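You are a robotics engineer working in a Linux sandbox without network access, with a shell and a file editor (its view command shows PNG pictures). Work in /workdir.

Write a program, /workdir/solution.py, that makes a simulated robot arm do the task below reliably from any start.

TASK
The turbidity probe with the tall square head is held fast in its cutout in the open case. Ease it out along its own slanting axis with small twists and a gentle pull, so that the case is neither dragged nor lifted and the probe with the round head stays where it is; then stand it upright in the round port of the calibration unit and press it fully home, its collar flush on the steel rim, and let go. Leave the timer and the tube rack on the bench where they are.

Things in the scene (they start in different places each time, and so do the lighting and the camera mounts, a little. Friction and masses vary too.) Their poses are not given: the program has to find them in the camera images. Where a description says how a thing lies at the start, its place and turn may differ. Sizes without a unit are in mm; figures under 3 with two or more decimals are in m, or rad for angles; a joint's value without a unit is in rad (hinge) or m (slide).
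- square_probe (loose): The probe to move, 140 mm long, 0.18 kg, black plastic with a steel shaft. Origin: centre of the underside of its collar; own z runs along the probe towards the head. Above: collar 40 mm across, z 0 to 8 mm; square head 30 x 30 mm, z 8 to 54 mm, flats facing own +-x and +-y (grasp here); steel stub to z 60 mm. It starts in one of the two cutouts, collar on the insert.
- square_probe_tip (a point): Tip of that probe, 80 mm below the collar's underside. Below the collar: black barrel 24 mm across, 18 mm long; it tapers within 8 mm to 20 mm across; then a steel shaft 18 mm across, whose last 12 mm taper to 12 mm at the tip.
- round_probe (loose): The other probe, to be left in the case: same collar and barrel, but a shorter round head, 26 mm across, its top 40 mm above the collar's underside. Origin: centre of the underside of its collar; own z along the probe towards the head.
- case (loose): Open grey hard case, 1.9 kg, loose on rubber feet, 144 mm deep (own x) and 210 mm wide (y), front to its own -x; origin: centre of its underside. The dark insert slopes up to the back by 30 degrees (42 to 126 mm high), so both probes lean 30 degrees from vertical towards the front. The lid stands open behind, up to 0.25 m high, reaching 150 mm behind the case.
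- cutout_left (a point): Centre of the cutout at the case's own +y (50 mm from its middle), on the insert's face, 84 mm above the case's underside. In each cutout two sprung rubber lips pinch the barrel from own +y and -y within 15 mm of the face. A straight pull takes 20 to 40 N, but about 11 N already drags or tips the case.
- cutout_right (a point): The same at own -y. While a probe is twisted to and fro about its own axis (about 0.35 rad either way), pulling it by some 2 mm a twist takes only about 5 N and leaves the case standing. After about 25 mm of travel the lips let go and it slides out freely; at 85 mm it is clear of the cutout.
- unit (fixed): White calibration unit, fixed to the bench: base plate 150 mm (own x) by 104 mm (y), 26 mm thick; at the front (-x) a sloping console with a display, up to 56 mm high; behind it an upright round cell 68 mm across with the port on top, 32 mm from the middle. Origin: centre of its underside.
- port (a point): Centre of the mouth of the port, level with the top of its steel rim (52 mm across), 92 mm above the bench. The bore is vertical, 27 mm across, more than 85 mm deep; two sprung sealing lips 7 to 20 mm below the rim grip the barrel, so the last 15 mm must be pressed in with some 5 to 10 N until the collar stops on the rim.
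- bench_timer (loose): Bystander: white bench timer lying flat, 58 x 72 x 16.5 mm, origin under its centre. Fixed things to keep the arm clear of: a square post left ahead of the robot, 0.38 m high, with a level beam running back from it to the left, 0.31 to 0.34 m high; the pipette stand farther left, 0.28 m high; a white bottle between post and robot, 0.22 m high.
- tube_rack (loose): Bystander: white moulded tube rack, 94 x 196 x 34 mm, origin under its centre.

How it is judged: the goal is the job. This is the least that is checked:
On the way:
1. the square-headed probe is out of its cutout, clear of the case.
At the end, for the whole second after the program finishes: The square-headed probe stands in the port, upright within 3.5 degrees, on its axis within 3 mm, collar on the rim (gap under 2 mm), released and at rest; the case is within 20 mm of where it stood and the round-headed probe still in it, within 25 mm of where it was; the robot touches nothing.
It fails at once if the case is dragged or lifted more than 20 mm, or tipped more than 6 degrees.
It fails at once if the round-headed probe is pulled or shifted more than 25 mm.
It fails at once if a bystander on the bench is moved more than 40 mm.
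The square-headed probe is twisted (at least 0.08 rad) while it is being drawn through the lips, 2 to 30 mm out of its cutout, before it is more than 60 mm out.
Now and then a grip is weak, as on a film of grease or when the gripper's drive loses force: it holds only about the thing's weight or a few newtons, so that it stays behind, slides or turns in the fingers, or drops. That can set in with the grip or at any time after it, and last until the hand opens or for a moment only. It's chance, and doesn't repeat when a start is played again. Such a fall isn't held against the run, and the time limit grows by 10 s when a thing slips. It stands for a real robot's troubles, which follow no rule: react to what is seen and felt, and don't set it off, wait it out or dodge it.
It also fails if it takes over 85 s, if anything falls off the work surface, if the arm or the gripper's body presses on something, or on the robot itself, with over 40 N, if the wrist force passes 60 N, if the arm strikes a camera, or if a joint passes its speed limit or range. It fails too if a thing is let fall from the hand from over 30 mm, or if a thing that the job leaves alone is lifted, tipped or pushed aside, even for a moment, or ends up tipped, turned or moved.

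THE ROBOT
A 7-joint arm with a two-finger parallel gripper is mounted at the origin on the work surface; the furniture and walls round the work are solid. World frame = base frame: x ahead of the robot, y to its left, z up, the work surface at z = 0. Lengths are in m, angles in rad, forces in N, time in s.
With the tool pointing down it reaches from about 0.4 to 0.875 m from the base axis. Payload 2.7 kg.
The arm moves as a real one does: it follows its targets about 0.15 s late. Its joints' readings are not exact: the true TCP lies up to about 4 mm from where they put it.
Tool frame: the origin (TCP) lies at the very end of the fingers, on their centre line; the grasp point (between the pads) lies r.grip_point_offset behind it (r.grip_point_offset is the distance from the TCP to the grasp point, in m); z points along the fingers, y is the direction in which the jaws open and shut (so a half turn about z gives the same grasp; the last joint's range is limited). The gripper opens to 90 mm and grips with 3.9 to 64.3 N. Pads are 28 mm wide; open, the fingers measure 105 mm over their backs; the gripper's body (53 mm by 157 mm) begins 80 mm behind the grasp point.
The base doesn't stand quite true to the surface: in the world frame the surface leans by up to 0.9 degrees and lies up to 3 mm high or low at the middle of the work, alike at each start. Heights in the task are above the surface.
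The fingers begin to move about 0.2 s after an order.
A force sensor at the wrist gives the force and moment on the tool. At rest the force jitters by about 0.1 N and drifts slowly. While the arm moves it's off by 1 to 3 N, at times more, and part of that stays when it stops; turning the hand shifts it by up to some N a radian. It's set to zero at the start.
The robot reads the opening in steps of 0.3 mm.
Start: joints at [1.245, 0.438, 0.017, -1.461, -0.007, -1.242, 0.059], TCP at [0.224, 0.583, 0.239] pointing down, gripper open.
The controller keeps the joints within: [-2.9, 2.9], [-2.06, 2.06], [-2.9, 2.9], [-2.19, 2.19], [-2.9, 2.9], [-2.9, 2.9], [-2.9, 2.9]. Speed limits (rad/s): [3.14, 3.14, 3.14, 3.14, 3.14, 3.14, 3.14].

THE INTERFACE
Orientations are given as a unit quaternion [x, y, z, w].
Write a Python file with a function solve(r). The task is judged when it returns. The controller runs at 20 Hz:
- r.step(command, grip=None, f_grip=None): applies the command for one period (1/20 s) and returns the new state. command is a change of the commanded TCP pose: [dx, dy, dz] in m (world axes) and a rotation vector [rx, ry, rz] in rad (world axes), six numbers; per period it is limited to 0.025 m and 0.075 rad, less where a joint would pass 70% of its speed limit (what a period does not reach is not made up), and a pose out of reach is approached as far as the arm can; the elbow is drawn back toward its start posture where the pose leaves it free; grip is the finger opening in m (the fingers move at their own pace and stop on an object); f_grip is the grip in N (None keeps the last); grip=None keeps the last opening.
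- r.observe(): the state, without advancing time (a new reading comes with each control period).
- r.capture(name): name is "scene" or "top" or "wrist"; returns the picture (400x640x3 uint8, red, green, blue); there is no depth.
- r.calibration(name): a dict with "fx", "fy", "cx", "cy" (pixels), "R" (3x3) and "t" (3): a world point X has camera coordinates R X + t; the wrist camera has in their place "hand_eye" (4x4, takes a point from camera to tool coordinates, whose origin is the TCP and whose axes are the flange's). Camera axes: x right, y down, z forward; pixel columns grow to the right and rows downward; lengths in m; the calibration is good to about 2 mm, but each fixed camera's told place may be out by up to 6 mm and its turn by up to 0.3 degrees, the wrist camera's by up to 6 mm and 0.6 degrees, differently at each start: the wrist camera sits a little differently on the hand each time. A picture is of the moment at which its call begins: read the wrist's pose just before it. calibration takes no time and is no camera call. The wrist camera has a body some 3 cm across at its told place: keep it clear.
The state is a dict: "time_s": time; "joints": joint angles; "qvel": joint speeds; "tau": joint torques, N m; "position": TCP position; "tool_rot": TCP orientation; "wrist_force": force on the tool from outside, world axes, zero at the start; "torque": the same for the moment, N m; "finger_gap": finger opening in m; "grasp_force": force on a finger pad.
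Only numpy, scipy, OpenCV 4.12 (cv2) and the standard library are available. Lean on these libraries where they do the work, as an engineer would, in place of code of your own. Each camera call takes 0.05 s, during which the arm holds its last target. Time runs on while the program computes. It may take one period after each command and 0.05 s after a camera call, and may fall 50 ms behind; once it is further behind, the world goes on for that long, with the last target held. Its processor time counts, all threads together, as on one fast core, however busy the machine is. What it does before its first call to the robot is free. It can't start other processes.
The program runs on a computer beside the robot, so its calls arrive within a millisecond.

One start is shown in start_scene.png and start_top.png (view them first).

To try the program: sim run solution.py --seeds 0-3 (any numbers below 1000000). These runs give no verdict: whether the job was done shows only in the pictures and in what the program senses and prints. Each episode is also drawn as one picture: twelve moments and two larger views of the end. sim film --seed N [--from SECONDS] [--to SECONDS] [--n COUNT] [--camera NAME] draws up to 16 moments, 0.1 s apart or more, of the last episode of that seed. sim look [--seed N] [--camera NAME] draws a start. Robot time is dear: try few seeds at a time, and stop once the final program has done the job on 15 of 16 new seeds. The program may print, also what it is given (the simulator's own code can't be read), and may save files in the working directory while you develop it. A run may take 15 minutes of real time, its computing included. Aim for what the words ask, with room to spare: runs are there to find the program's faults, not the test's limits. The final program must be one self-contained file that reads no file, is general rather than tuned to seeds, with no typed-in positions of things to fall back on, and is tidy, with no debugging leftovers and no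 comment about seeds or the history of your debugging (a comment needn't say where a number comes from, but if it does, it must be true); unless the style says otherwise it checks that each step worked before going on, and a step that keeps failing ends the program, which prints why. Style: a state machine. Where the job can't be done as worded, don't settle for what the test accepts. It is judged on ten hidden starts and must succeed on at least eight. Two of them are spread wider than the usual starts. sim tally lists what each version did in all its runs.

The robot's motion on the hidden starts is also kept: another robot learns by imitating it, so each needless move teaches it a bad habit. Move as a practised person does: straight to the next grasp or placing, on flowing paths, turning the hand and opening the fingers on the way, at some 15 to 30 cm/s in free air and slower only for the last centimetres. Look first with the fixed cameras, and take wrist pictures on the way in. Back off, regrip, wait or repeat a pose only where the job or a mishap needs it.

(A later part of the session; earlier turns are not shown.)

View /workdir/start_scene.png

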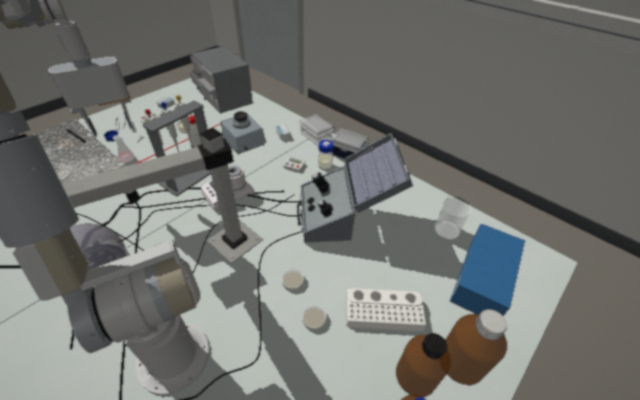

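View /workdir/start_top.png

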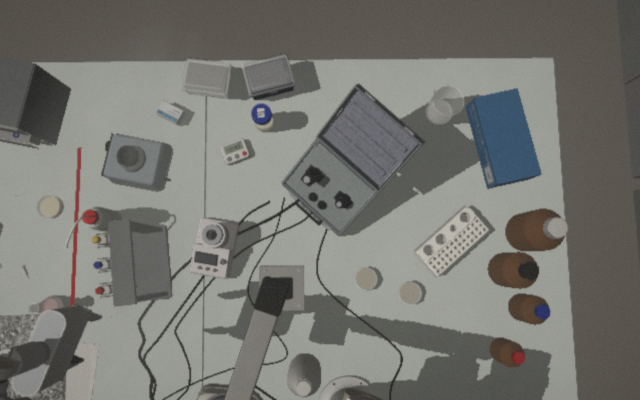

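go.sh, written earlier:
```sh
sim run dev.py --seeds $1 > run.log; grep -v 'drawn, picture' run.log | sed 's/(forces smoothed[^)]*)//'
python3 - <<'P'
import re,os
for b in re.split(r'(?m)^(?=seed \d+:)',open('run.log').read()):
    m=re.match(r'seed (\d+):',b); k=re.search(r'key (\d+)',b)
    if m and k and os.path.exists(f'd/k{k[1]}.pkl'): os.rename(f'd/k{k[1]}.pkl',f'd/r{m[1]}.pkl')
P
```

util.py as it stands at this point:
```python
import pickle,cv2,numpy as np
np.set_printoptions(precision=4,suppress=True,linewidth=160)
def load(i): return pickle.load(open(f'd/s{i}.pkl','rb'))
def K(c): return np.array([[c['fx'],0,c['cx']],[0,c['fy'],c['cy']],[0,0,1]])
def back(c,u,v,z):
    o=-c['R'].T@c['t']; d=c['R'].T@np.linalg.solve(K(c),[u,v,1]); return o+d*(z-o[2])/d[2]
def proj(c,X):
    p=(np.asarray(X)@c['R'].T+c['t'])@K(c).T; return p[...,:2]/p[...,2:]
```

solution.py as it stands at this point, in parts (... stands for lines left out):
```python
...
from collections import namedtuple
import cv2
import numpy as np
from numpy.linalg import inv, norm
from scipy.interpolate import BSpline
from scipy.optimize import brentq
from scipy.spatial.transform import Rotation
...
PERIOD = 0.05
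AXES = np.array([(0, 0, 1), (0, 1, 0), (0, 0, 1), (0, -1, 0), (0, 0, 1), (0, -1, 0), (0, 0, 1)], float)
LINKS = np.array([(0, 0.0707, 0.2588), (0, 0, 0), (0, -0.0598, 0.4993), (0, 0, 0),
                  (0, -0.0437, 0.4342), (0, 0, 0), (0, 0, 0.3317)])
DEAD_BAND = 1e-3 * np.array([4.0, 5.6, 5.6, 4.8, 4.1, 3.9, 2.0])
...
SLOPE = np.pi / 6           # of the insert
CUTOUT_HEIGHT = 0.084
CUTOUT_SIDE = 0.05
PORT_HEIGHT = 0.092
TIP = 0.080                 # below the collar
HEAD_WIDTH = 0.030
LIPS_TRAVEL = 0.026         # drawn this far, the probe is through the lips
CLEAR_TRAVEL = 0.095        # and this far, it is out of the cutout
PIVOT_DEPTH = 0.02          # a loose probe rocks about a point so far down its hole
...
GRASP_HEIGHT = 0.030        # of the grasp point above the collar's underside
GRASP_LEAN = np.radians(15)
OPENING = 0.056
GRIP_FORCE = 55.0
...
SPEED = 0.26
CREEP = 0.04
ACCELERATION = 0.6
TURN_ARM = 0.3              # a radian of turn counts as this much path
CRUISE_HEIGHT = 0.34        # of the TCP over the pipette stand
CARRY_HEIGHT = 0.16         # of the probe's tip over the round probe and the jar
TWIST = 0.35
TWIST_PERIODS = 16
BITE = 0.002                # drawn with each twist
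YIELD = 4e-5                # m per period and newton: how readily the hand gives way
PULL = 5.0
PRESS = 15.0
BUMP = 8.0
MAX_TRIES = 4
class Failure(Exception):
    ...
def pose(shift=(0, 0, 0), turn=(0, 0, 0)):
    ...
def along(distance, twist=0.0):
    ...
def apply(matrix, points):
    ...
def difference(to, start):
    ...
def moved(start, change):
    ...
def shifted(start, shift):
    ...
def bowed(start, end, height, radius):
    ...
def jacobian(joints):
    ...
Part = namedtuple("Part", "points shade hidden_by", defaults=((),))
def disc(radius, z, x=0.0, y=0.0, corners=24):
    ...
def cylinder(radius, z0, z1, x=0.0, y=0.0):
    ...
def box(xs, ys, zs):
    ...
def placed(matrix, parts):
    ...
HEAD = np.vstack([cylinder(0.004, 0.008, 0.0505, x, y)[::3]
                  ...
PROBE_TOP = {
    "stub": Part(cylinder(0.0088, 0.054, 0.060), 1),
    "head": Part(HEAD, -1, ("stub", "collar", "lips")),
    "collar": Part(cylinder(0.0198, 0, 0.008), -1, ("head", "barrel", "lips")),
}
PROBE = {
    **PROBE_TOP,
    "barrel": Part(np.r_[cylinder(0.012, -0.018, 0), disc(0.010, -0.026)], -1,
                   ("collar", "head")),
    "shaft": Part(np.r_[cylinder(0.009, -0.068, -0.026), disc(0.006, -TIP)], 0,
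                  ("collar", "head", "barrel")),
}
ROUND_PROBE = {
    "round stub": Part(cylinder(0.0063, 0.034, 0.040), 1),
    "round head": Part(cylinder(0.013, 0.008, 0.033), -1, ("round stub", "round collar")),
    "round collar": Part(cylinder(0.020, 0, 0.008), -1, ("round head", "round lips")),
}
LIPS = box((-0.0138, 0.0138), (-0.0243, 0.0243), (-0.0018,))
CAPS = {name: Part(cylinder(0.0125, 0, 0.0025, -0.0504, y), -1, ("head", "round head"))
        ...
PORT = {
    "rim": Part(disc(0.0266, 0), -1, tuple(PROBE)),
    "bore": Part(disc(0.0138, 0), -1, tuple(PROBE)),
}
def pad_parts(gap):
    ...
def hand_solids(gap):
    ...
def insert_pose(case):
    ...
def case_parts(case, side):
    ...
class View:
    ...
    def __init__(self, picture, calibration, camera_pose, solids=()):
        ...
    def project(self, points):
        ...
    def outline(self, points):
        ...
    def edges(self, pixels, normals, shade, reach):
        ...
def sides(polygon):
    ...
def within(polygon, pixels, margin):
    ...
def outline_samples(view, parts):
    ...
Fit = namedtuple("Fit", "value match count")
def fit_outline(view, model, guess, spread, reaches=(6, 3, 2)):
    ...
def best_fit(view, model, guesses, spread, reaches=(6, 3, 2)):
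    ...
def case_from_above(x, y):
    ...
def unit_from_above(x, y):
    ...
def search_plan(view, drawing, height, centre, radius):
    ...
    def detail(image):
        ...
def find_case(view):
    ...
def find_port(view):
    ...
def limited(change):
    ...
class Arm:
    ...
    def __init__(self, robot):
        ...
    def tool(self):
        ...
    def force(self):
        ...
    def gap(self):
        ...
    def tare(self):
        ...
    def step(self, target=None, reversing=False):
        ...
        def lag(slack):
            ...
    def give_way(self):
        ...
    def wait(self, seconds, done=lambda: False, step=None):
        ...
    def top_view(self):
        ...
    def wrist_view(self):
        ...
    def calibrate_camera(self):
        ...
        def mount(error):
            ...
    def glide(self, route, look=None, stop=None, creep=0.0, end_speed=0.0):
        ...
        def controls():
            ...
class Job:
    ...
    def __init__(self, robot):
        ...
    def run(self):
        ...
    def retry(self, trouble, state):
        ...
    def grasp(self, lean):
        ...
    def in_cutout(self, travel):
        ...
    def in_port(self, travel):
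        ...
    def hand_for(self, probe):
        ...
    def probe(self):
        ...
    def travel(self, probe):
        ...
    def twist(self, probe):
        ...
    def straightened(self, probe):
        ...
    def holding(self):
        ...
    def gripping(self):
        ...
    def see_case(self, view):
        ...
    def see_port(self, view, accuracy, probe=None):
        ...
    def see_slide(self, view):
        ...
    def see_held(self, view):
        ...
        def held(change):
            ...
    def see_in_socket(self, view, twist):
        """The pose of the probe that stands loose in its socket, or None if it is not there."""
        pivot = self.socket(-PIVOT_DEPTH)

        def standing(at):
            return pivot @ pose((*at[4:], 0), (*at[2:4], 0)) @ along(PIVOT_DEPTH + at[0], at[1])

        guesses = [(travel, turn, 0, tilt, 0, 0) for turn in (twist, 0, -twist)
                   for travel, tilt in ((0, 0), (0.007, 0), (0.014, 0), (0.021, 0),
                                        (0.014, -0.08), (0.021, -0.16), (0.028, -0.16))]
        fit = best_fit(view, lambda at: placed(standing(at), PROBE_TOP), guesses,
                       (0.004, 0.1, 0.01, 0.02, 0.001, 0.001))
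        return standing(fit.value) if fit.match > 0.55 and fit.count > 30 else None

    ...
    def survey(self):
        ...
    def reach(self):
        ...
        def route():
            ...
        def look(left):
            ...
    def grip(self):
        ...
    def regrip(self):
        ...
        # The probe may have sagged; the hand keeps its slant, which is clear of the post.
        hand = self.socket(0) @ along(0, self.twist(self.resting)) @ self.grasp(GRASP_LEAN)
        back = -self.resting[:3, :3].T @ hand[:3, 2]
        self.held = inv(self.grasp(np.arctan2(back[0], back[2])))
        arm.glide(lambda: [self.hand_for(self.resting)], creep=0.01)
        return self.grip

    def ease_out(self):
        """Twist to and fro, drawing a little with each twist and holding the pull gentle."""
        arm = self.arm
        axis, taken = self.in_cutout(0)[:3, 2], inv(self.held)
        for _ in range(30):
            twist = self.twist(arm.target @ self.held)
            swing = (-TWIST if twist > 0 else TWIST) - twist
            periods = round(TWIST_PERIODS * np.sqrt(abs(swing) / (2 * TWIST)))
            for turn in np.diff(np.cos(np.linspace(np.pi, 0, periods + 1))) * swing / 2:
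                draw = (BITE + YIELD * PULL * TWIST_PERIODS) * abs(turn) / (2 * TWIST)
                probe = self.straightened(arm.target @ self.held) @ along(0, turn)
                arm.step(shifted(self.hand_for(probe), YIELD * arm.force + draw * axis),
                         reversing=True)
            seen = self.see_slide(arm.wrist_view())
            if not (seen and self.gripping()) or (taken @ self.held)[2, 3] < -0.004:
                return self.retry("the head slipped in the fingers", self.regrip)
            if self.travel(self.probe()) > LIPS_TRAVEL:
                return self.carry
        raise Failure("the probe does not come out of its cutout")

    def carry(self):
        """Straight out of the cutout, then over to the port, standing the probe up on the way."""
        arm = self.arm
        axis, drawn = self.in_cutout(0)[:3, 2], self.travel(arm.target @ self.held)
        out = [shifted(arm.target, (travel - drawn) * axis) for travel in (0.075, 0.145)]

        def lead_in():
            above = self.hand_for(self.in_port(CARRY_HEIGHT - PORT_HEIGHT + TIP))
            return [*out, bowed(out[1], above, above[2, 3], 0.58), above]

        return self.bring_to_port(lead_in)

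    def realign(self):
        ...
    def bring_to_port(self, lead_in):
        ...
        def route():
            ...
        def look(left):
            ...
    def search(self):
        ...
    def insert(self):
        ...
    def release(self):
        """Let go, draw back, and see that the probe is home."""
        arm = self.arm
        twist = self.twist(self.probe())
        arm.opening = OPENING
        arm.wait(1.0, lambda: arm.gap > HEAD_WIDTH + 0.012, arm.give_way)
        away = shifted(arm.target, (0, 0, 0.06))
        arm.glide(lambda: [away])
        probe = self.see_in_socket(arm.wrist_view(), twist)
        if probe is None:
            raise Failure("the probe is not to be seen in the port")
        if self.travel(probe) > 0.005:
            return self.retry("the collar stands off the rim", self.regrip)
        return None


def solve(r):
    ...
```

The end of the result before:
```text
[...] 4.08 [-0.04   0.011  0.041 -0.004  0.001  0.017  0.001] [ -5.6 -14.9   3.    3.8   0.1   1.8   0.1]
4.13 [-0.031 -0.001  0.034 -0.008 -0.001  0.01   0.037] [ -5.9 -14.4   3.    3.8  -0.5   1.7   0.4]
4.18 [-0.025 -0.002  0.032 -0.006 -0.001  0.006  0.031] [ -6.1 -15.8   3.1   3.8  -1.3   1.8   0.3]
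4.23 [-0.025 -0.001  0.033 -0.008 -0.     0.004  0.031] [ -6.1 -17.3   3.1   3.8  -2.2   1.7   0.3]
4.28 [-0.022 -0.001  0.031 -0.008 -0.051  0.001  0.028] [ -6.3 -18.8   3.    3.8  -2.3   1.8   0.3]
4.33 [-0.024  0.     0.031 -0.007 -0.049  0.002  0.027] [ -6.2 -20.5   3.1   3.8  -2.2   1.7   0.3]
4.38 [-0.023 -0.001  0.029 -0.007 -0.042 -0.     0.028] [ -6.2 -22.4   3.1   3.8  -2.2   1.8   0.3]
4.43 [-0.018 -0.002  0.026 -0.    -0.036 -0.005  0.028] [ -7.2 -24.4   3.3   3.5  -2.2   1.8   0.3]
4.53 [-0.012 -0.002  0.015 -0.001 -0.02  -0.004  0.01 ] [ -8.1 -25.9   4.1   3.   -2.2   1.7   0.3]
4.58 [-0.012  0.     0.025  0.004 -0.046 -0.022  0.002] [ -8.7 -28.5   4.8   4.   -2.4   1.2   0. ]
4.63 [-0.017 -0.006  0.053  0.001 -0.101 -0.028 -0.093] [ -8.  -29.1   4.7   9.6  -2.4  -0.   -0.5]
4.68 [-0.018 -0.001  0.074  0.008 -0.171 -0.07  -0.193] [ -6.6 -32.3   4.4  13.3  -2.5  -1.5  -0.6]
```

```bash
cd /workdir; python3 - <<'E'
s=open('solution.py').read()
def rep(a,b):
    global s
    assert s.count(a)==1,a
    s=s.replace(a,b)
a=s.index("    def ease_out");b=s.index("    def carry")
s=s[:a]+'''    def ease_out(self):
        """Twist to and fro, drawing a little with each twist and holding the pull gentle."""
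        arm = self.arm
        axis, taken = self.in_cutout(0)[:3, 2], inv(self.held)
        for count in range(30):
            twist = self.twist(arm.target @ self.held)
            swing = (-TWIST if twist > 0 else TWIST) - twist
            periods = round(TWIST_PERIODS * np.sqrt(abs(swing) / (2 * TWIST)))
            # The hand yields to the pull, so it is sent that much further.  The first twists
            # take up the strain of closing, and draw less.
            bite = min(1, count / 2) * (BITE + YIELD * PULL * TWIST_PERIODS)
            pulls = []
            for turn in np.diff(np.cos(np.linspace(np.pi, 0, periods + 1))) * swing / 2:
                pulls.append(-arm.force @ axis)
                draw = bite * abs(turn) / (2 * TWIST) + YIELD * min(pulls[-1] + PULL, 0)
                probe = self.straightened(arm.target @ self.held) @ along(0, turn)
                arm.step(shifted(self.hand_for(probe), YIELD * arm.force + draw * axis),
                         reversing=True)
            seen = self.see_slide(arm.wrist_view())
            if not (seen and self.gripping()) or (taken @ self.held)[2, 3] < -0.004:
                return self.retry("the head slipped in the fingers", self.regrip)
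            beyond = self.travel(self.probe()) - LIPS_TRAVEL
            if beyond > 0 or (beyond > -0.005 and count > 1 and np.mean(pulls) < 0.6 * PULL):
                return self.carry
        raise Failure("the probe does not come out of its cutout")

'''+s[b:]
rep("self.travel(probe) > 0.005","self.travel(probe) > 0.007")
rep("(0.014, -0.08), (0.021, -0.16), (0.028, -0.16))]","(0.014, -0.08), (0.021, -0.16), (0.021, -0.24))]")
rep("(0.004, 0.1, 0.01, 0.02, 0.001, 0.001)","(0.004, 0.1, 0.02, 0.05, 0.001, 0.001)")
open('solution.py','w').write(s)
E
cat > hook.py <<'E'
import pickle,numpy as np
SC={0:('ease_out',2.5,'weak'),1:('ease_out',6.3,'weak'),2:('carry',.4,'drop'),3:('carry',.05,'weak'),4:('insert',.5,'drop'),5:('carry',1.2,'drop')}
T={i:pickle.load(open(f'd/s{i}.pkl','rb'))['ctop']['t'] for i in SC}
Z={}
def hook(R,k):
    if 'sc' not in Z: Z['sc']=[SC[i] for i in SC if np.allclose(T[i],R.r.calibration('top')['t'])]
    if not Z['sc'] or Z.get('over'): return k
    st,dt,kind=Z['sc'][0]; t=R.r.observe()['time_s']
    if R.state==st: Z.setdefault('t0',t)
    if 't0' in Z and t>Z['t0']+dt:
        if k['grip']>0 or (kind=='drop' and t>Z['t0']+dt+.35): Z['over']=1; return k
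        k=dict(k,f_grip=1.0)
        if kind=='drop': k['grip']=.033
    return k
E
bash go.sh 0-5; python3 summ.py 0 1 2 3 4 5
```

```text
seed 0: ran (23.04 s, 0.14 s of it while the program computed)
  peaks : {'wrist_N': 20.99, 'joint_speed': 0.32}
  printed:
    7.7 s: the head slipped in the fingers
    key 78847 survey@0.0 reach@0.2 grip@4.1 ease_out@4.6 regrip@7.8 grip@9.2 ease_out@9.7 carry@16.4 insert@18.6 release@20.6
seed 1: ran (14.42 s, 0.17 s of it while the program computed)
  peaks : {'wrist_N': 10.38, 'joint_speed': 0.27}
  printed:
    10.8 s: the head slipped in the fingers
    12.4 s: the fingers have no firm hold on the head
    FAILURE the probe is no longer to be seen
    key 14549 survey@0.0 reach@0.2 grip@3.8 ease_out@4.3 regrip@10.9 grip@11.9 regrip@12.5
seed 2: ran (15.24 s, 0.14 s of it while the program computed)
  peaks : {'wrist_N': 9.67, 'joint_speed': 0.32}
  printed:
    13.1 s: the probe slipped out of the fingers
    FAILURE the probe is no longer to be seen
    key 27544 survey@0.0 reach@0.2 grip@4.1 ease_out@4.6 carry@12.0 search@13.1 regrip@13.1
seed 3: ran (20.08 s, 0.13 s of it while the program computed)
  peaks : {'wrist_N': 28.56, 'joint_speed': 0.25}
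  printed:
    key 30288 survey@0.0 reach@0.2 grip@4.1 ease_out@4.7 carry@12.1 insert@14.8 release@17.6
seed 4: ran (17.73 s, 0.08 s of it while the program computed)
  peaks : {'wrist_N': 37.28, 'joint_speed': 0.33}
  printed:
    key 47849 survey@0.0 reach@0.2 grip@4.1 ease_out@4.6 carry@12.0 insert@13.9 release@15.3
seed 5: ran (16.7 s, 0.15 s of it while the program computed)
  peaks : {'wrist_N': 9.32, 'joint_speed': 0.32}
  printed:
    14.6 s: the probe slipped out of the fingers
    FAILURE the probe is no longer to be seen
    key 40400 survey@0.0 reach@0.2 grip@3.9 ease_out@4.5 carry@12.7 search@14.6 regrip@14.6
6 run
0 tw 12 lat rms 1.4 max 4.5 pull mean 3.5 max 8.0 case [ -0.3  -0.3  -0.1] | ins lat 3.8 seat [  0.9  -0.2   4.5] pz 84.8 final h 4.6 m 0.94
1 tw 8 lat rms 2.4 max 6.9 pull mean 2.7 max 9.6 case [ -1.7  -1.1   0.5] | ins lat 0.0 seat [  0.0   0.0   0.0] pz 90.2 final h 21.8 m 0.53
2 tw 9 lat rms 1.9 max 5.7 pull mean 3.4 max 9.9 case [ -0.6  -0.5  -0.2] | ins lat 0.0 seat [  0.0   0.0   0.0] pz 89.9 final h 19.6 m 0.16
3 tw 9 lat rms 2.4 max 8.7 pull mean 2.0 max 10.1 case [  0.5   0.5   0.2] | ins lat 4.0 seat [  0.7  -0.2  -7.7] pz 87.5 final h 2.7 m 0.93
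4 tw 9 lat rms 2.1 max 5.7 pull mean 3.6 max 9.8 case [ -0.2  -0.2  -0.0] | ins lat 8.3 seat [  0.6   0.7  18.0] pz 87.4 final h 2.7 m 0.93
5 tw 10 lat rms 1.6 max 5.0 pull mean 3.6 max 10.3 case [ -0.2  -0.4  -0.2] | ins lat 0.0 seat [  0.0   0.0   0.0] pz 88.0 final h 10.6 m 0.28
```

```bash
cd /workdir; python3 show.py 1 f | tail -32; python3 show.py 1 l 10.2 12.6 2;  python3 show.py 4 l 14.2 15.6 1; python3 show.py 0 f | grep port; python3 - <<'E'
from util import *
o=[]
for sd,ix in((1,(-4,-3,-2,-1)),(2,(-4,-3,-2,-1)),(5,(-4,-3,-2,-1))):
    D=pickle.load(open(f'd/r{sd}.pkl','rb')); o.append(np.hstack([cv2.resize(D['I'][i][2][90:330,200:440,::-1],None,fx=2,fy=2) for i in ix]))
cv2.imwrite('a.png',np.vstack(o))
E
ls -t pics | head -6
```

View /workdir/a.png

```text
23 11.39 see_in_socket [  -1.9435 -333.4475   -1.0526   15.1251    0.1592    0.2347] 0.23 24
23 11.39 see_in_socket [   6.2452 -293.2248   -2.5055  -10.955    -0.0625    0.4067] 0.25 26
23 11.39 see_in_socket [  14.5457 -267.614    12.974    -4.0555   -0.2665   -0.7988] 0.25 27
23 11.39 see_in_socket [  20.6473 -286.8448   11.5586   31.0591    0.2301   -0.4614] 0.31 35
23 11.39 see_in_socket [  13.5093 -293.1686   -4.753   -76.8187    0.1775    0.2529] 0.24 26
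23 11.39 see_in_socket [  21.387  -149.6938   22.575  -181.4118   -0.0856   -1.0346] 0.41 42
23 11.39 see_in_socket [  22.2275 -121.8832   22.1947 -276.2566    0.4554   -1.5436] 0.57 56
24 12.44 see_slide [-0.0061  0.0616  0.5593] 0.50 18
24 12.44 see_slide [-0.0027  0.0379 -3.895 ] 0.19 7
24 12.44 see_slide [-0.0044 -0.1208 -6.9395] 0.11 4
24 12.44 see_slide [0.0022 0.2307 4.2667] 0.05 2
25 12.99 see_in_socket [  0.6666 198.136  -15.9204  15.3555   0.1101   0.3932] 0.27 31
25 12.99 see_in_socket [ 10.685  187.1627 -11.1249 -24.6605   0.0226   0.1646] 0.26 31
25 12.99 see_in_socket [ 14.3738 254.7881 -12.4529  15.2106   0.0909   0.3723] 0.29 35
25 12.99 see_in_socket [ 20.1643 185.3465 -10.2701 -18.3617  -0.0664   0.3696] 0.25 31
25 12.99 see_in_socket [ 15.0953 202.022   -2.4029 -87.8814   0.2263  -0.034 ] 0.27 33
25 12.99 see_in_socket [  19.8968  272.0466   11.7065 -220.7023   -0.113    -1.4075] 0.45 52
25 12.99 see_in_socket [  21.801   302.6266   29.9154 -287.9745    0.2531   -1.2077] 0.53 62
25 12.99 see_in_socket [ -1.4663  22.5834 -15.21    -4.3743   0.0202   0.4167] 0.28 31
25 12.99 see_in_socket [  8.7907  61.9259   0.3203 -42.0446  -0.3136  -0.0669] 0.27 32
25 12.99 see_in_socket [ 15.032  142.3557 -13.3518  16.9546  -0.0027   0.6249] 0.30 37
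25 12.99 see_in_socket [20.926  19.2577 -2.7505 -6.559   0.2755 -0.1937] 0.23 28
25 12.99 see_in_socket [ 15.7082  36.5731   7.6022 -75.3091   0.1263  -0.164 ] 0.25 29
25 12.99 see_in_socket [  20.8492  111.9577    4.5006 -132.6894    0.0796   -0.3167] 0.36 43
25 12.99 see_in_socket [  21.3505   91.1126   22.7757 -284.1626   -0.0334   -0.9423] 0.34 39
25 12.99 see_in_socket [  -3.6091 -176.1213  -13.3616  -19.9055   -0.1643    0.4517] 0.26 28
25 12.99 see_in_socket [   7.8667 -330.1082    1.0869  -19.9062   -0.2597   -0.0439] 0.11 12
25 12.99 see_in_socket [  12.9024 -249.2139   14.0441   11.4373   -0.1114   -0.4742] 0.22 25
25 12.99 see_in_socket [  21.9    -281.5111   12.7794   23.2306    0.108    -0.4916] 0.28 30
25 12.99 see_in_socket [  14.745  -317.8378    2.7217  -80.5694    0.1842   -0.1562] 0.17 19
25 12.99 see_in_socket [  19.7957 -151.1062   24.5871 -135.8067    0.0282   -0.7977] 0.27 30
25 12.99 see_in_socket [  21.1496 -327.4049   -2.6009 -290.5748   -0.1511   -0.0126] 0.18 20
10.24 ease_ cmd [  -1.3   -2.4   17.1] act [  -0.7   -1.1   17.5] rot [ -18.8   -0.1    0.1] F [  -0.9    2.2   -2.3] 29.8 55
10.34 ease_ cmd [  -1.4   -2.2   17.7] act [  -0.6   -1.2   18.1] rot [ -15.6   -0.2    0.1] F [  -0.9    2.0   -1.9] 29.8 55
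10.44 ease_ cmd [  -1.5   -2.0   18.6] act [  -0.8   -1.2   18.7] rot [ -10.2   -0.2    0.1] F [  -0.8    0.8   -0.2] 29.8 55
10.54 ease_ cmd [  -1.5   -2.0   19.5] act [  -0.8   -1.3   19.4] rot [  -3.3   -0.2    0.1] F [  -1.2   -0.4   -2.1] 29.8 55
10.64 ease_ cmd [  -1.6   -2.0   20.2] act [  -0.8   -1.4   20.1] rot [   4.1   -0.2    0.1] F [  -0.2   -0.9   -1.8] 29.8 55
10.74 ease_ cmd [  -1.6   -2.1   20.6] act [  -0.8   -1.4   20.8] rot [  10.9   -0.2    0.1] F [   0.2   -0.6   -1.6] 30.1 4
10.84 ease_ cmd [  -1.6   -2.1   20.7] act [  -0.9   -1.4   21.3] rot [  16.0   -0.1    0.1] F [   0.1   -0.5   -0.7] 30.1 4
10.99 regri cmd [  -1.5   -2.2   20.6] act [  -0.9   -1.5   21.4] rot [  19.5   -0.1    0.0] F [   1.2   -1.2   -1.0] 29.8 55
11.09 regri cmd [  -1.4   -2.3   20.6] act [  -0.9   -1.4   21.2] rot [  20.0   -0.1   -0.0] F [   1.0   -1.8   -0.4] 29.8 55
11.19 regri cmd [  -1.4   -2.4   20.5] act [  -0.8   -0.7   21.0] rot [  20.2   -0.1    0.0] F [   1.1   -0.0    0.2] 37.2 0
11.29 regri cmd [  -1.3   -2.4   20.5] act [  -0.8   -0.7   20.9] rot [  20.3   -0.1    0.0] F [   1.5   -0.6   -0.2] 48.7 0
11.39 regri cmd [  -1.1   -2.4   20.5] act [  -0.9   -0.7   20.8] rot [  20.3   -0.1    0.0] F [   1.5   -0.4   -0.3] 55.2 0
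11.54 regri cmd [   2.1   -0.5   21.3] act [   5.4    1.6   21.5] rot [  21.0  -14.3    5.4] F [   1.5   -0.6    0.1] 56.1 0
11.64 regri cmd [  -3.7   -1.2   21.2] act [   3.5    2.1   21.2] rot [  20.4  -14.4    5.0] F [   1.9   -0.9    0.0] 56.1 0
11.74 regri cmd [  -6.6   -1.6   21.2] act [  -0.3    1.4   21.2] rot [  19.7  -14.8    3.9] F [   1.8   -0.5   -0.1] 56.1 0
11.84 regri cmd [  -9.5   -2.0   21.1] act [  -3.6    1.2   21.5] rot [  19.1  -15.2    3.0] F [   1.7   -0.9    0.7] 56.1 0
11.94 regri cmd [ -11.0   -2.2   21.1] act [  -6.4    1.1   21.8] rot [  18.7  -15.5    2.2] F [   1.7   -0.5    0.2] 56.1 0
12.04 grip cmd [ -11.0   -2.2   21.1] act [  -8.4    1.1   22.1] rot [  18.4  -15.7    1.7] F [   1.5   -0.1    0.1] 56.1 0
12.14 grip cmd [ -11.0   -2.2   21.1] act [  -9.7    0.2   22.1] rot [  18.3  -15.7    1.5] F [   1.1   -0.1    0.1] 56.1 0
12.24 grip cmd [ -11.0   -2.2   21.1] act [ -10.1   -0.8   21.9] rot [  18.3  -15.7    1.4] F [   1.2   -0.2    0.5] 48.7 0
12.34 grip cmd [ -11.0   -2.2   21.1] act [ -10.2   -1.3   21.8] rot [  18.3  -15.7    1.3] F [   0.2   -0.2   -0.3] 37.2 0
12.44 grip cmd [ -11.0   -2.2   21.1] act [ -10.1   -1.7   21.8] rot [  18.3  -15.7    1.3] F [   0.3    1.0    0.2] 29.8 55
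12.59 regri cmd [ -11.9   -2.4   20.4] act [ -11.1   -2.0   21.1] rot [  18.3  -15.7    1.3] F [   1.0    0.8   -0.6] 29.8 55
14.23 inser cmd [   0.1    0.1   71.0] act [   0.1    1.0   82.3] rot [ -64.8   -0.0    0.0] F [  -0.2   -0.1    0.3] 29.8 55
14.28 inser cmd [   0.1    0.1   67.5] act [  -0.0    1.1   78.7] rot [ -64.8    0.0    0.0] F [  -0.2   -0.4   -0.5] 29.8 55
14.33 inser cmd [   0.1    0.1   64.0] act [  -0.1    1.3   75.2] rot [ -64.8    0.0    0.1] F [  -0.6   -0.3   -0.3] 29.8 55
14.38 inser cmd [   0.0    0.1   60.5] act [  -0.1    1.4   71.6] rot [ -64.8    0.0    0.1] F [  -0.1   -0.1    0.4] 29.8 55
14.43 inser cmd [   0.0    0.1   57.0] act [  -0.1    1.5   68.1] rot [ -64.8    0.0    0.1] F [   0.5   -0.3    0.5] 29.8 55
14.48 inser cmd [   0.1    0.0   53.5] act [  -0.0    1.1   64.6] rot [ -64.8    0.0    0.0] F [   0.3   -0.4    1.0] 29.8 55
14.53 inser cmd [   0.1    0.0   50.0] act [   0.1    0.9   61.1] rot [ -64.8    0.0   -0.0] F [   0.3   -0.5    0.9] 30.1 4
14.58 inser cmd [   0.1    0.0   46.5] act [   0.1    0.8   57.6] rot [ -64.8   -0.0   -0.0] F [  -0.0   -0.2    0.9] 30.1 4
14.63 inser cmd [   0.1   -0.0   43.0] act [   0.2    0.7   54.1] rot [ -64.7   -0.0   -0.0] F [   0.1    0.3    0.5] 30.1 4
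14.68 inser cmd [   0.1    0.0   39.5] act [   0.2    0.6   50.5] rot [ -64.7   -0.0   -0.0] F [  -0.1    0.2   -0.4] 30.1 4
14.73 inser cmd [   0.1    0.0   36.0] act [   0.3    0.7   47.3] rot [ -64.7   -0.0   -0.0] F [   0.1    0.1    1.8] 31.9 0
14.78 inser cmd [   0.1    0.0   32.5] act [   0.6    0.7   44.0] rot [ -64.7   -0.1   -0.0] F [   0.1   -0.6    2.1] 32.5 0
14.83 inser cmd [   0.1   -0.0   29.0] act [   0.6    0.7   40.6] rot [ -64.7   -0.1   -0.0] F [   0.1   -0.2    2.5] 32.7 0
14.88 inser cmd [   0.1   -0.0   25.5] act [   0.6    0.6   37.1] rot [ -64.7   -0.1   -0.0] F [   0.7    0.3    1.5] 33.0 0
14.93 inser cmd [   0.1   -0.0   22.3] act [   0.5    0.6   33.5] rot [ -64.7   -0.1   -0.1] F [  -0.1   -0.2    2.1] 33.0 0
14.98 inser cmd [   0.1   -0.0   19.4] act [   0.5    0.5   29.9] rot [ -64.7   -0.1   -0.1] F [  -0.1    0.3    2.3] 33.0 0
15.03 inser cmd [   0.1    0.0   17.0] act [   0.3    0.4   26.5] rot [ -64.7   -0.0   -0.1] F [   0.1   -0.5    2.0] 30.4 0
15.08 inser cmd [   0.1   -0.0   14.8] act [   0.4    0.4   23.5] rot [ -64.7   -0.0   -0.1] F [  -0.4   -0.5    4.7] 29.8 55
15.13 inser cmd [   0.1   -0.0   13.0] act [   0.6    0.4   21.0] rot [ -64.7   -0.1   -0.1] F [   0.3   -0.1    5.0] 29.8 55
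15.18 inser cmd [   0.1   -0.0   11.4] act [   0.7    0.4   18.6] rot [ -64.7   -0.1   -0.1] F [  -0.4   -0.5    4.9] 29.8 55
15.23 inser cmd [   0.1   -0.1   10.0] act [   0.6    0.6   18.1] rot [ -64.7   -0.1   -0.0] F [  -3.3   -2.3   28.8] 29.8 55
15.28 inser cmd [  -0.0   -0.2   11.3] act [   0.6    0.6   18.1] rot [ -64.7   -0.0   -0.0] F [  -6.5   -3.2   29.1] 29.8 55
15.33 inser cmd [  -0.3   -0.3   12.6] act [   0.6    0.7   18.0] rot [ -64.7   -0.0    0.0] F [  -7.3   -4.0   34.4] 29.8 55
15.38 relea cmd [  -0.6   -0.4   14.0] act [   0.6    0.7   18.0] rot [ -64.7   -0.0    0.0] F [  -8.3   -3.7   36.5] 29.8 55
15.43 relea cmd [  -0.9   -0.6   15.4] act [   0.6    0.7   18.0] rot [ -64.7   -0.0    0.0] F [  -9.4   -4.2   37.5] 29.8 55
15.48 relea cmd [  -1.3   -0.8   16.9] act [   0.6    0.7   18.0] rot [ -64.7   -0.0    0.0] F [ -10.3   -4.5   38.3] 29.8 55
15.53 relea cmd [  -1.7   -0.9   18.5] act [   0.6    0.6   18.0] rot [ -64.6   -0.0    0.0] F [  -8.7   -3.7   33.3] 29.8 55
15.58 relea cmd [  -2.1   -1.1   19.8] act [   0.5    0.3   16.5] rot [ -64.6   -0.1   -0.0] F [   0.6    0.0    0.4] 32.5 0
1 0.05 find_port [591.7548 367.4996  92.0003] 1.00 14
2 0.42 see_port [591.7548 367.4996  92.0003] 0.00 0
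3 0.72 see_port [590.0034 375.9691  91.7839] 0.14 10
4 1.02 see_port [592.9343 370.9369  91.9601] 0.25 17
5 1.32 see_port [583.9319 374.3453  91.8055] 0.96 65
6 1.62 see_port [585.4838 373.2091  90.9945] 1.00 68
7 1.93 see_port [586.8446 372.1208  90.7573] 1.00 70
8 2.23 see_port [587.631  371.3541  89.7524] 1.00 72
34 17.82 see_port [589.1906 370.2276  88.6533] 0.97 60
35 18.12 see_port [588.967  371.0971  85.5536] 0.93 71
36 18.43 see_port [588.8284 370.9172  85.264 ] 0.84 62
film_43_5.png
film_43_4.png
film_43_3.png
film_43_2.png
film_43_1.png
film_43_0.png
```

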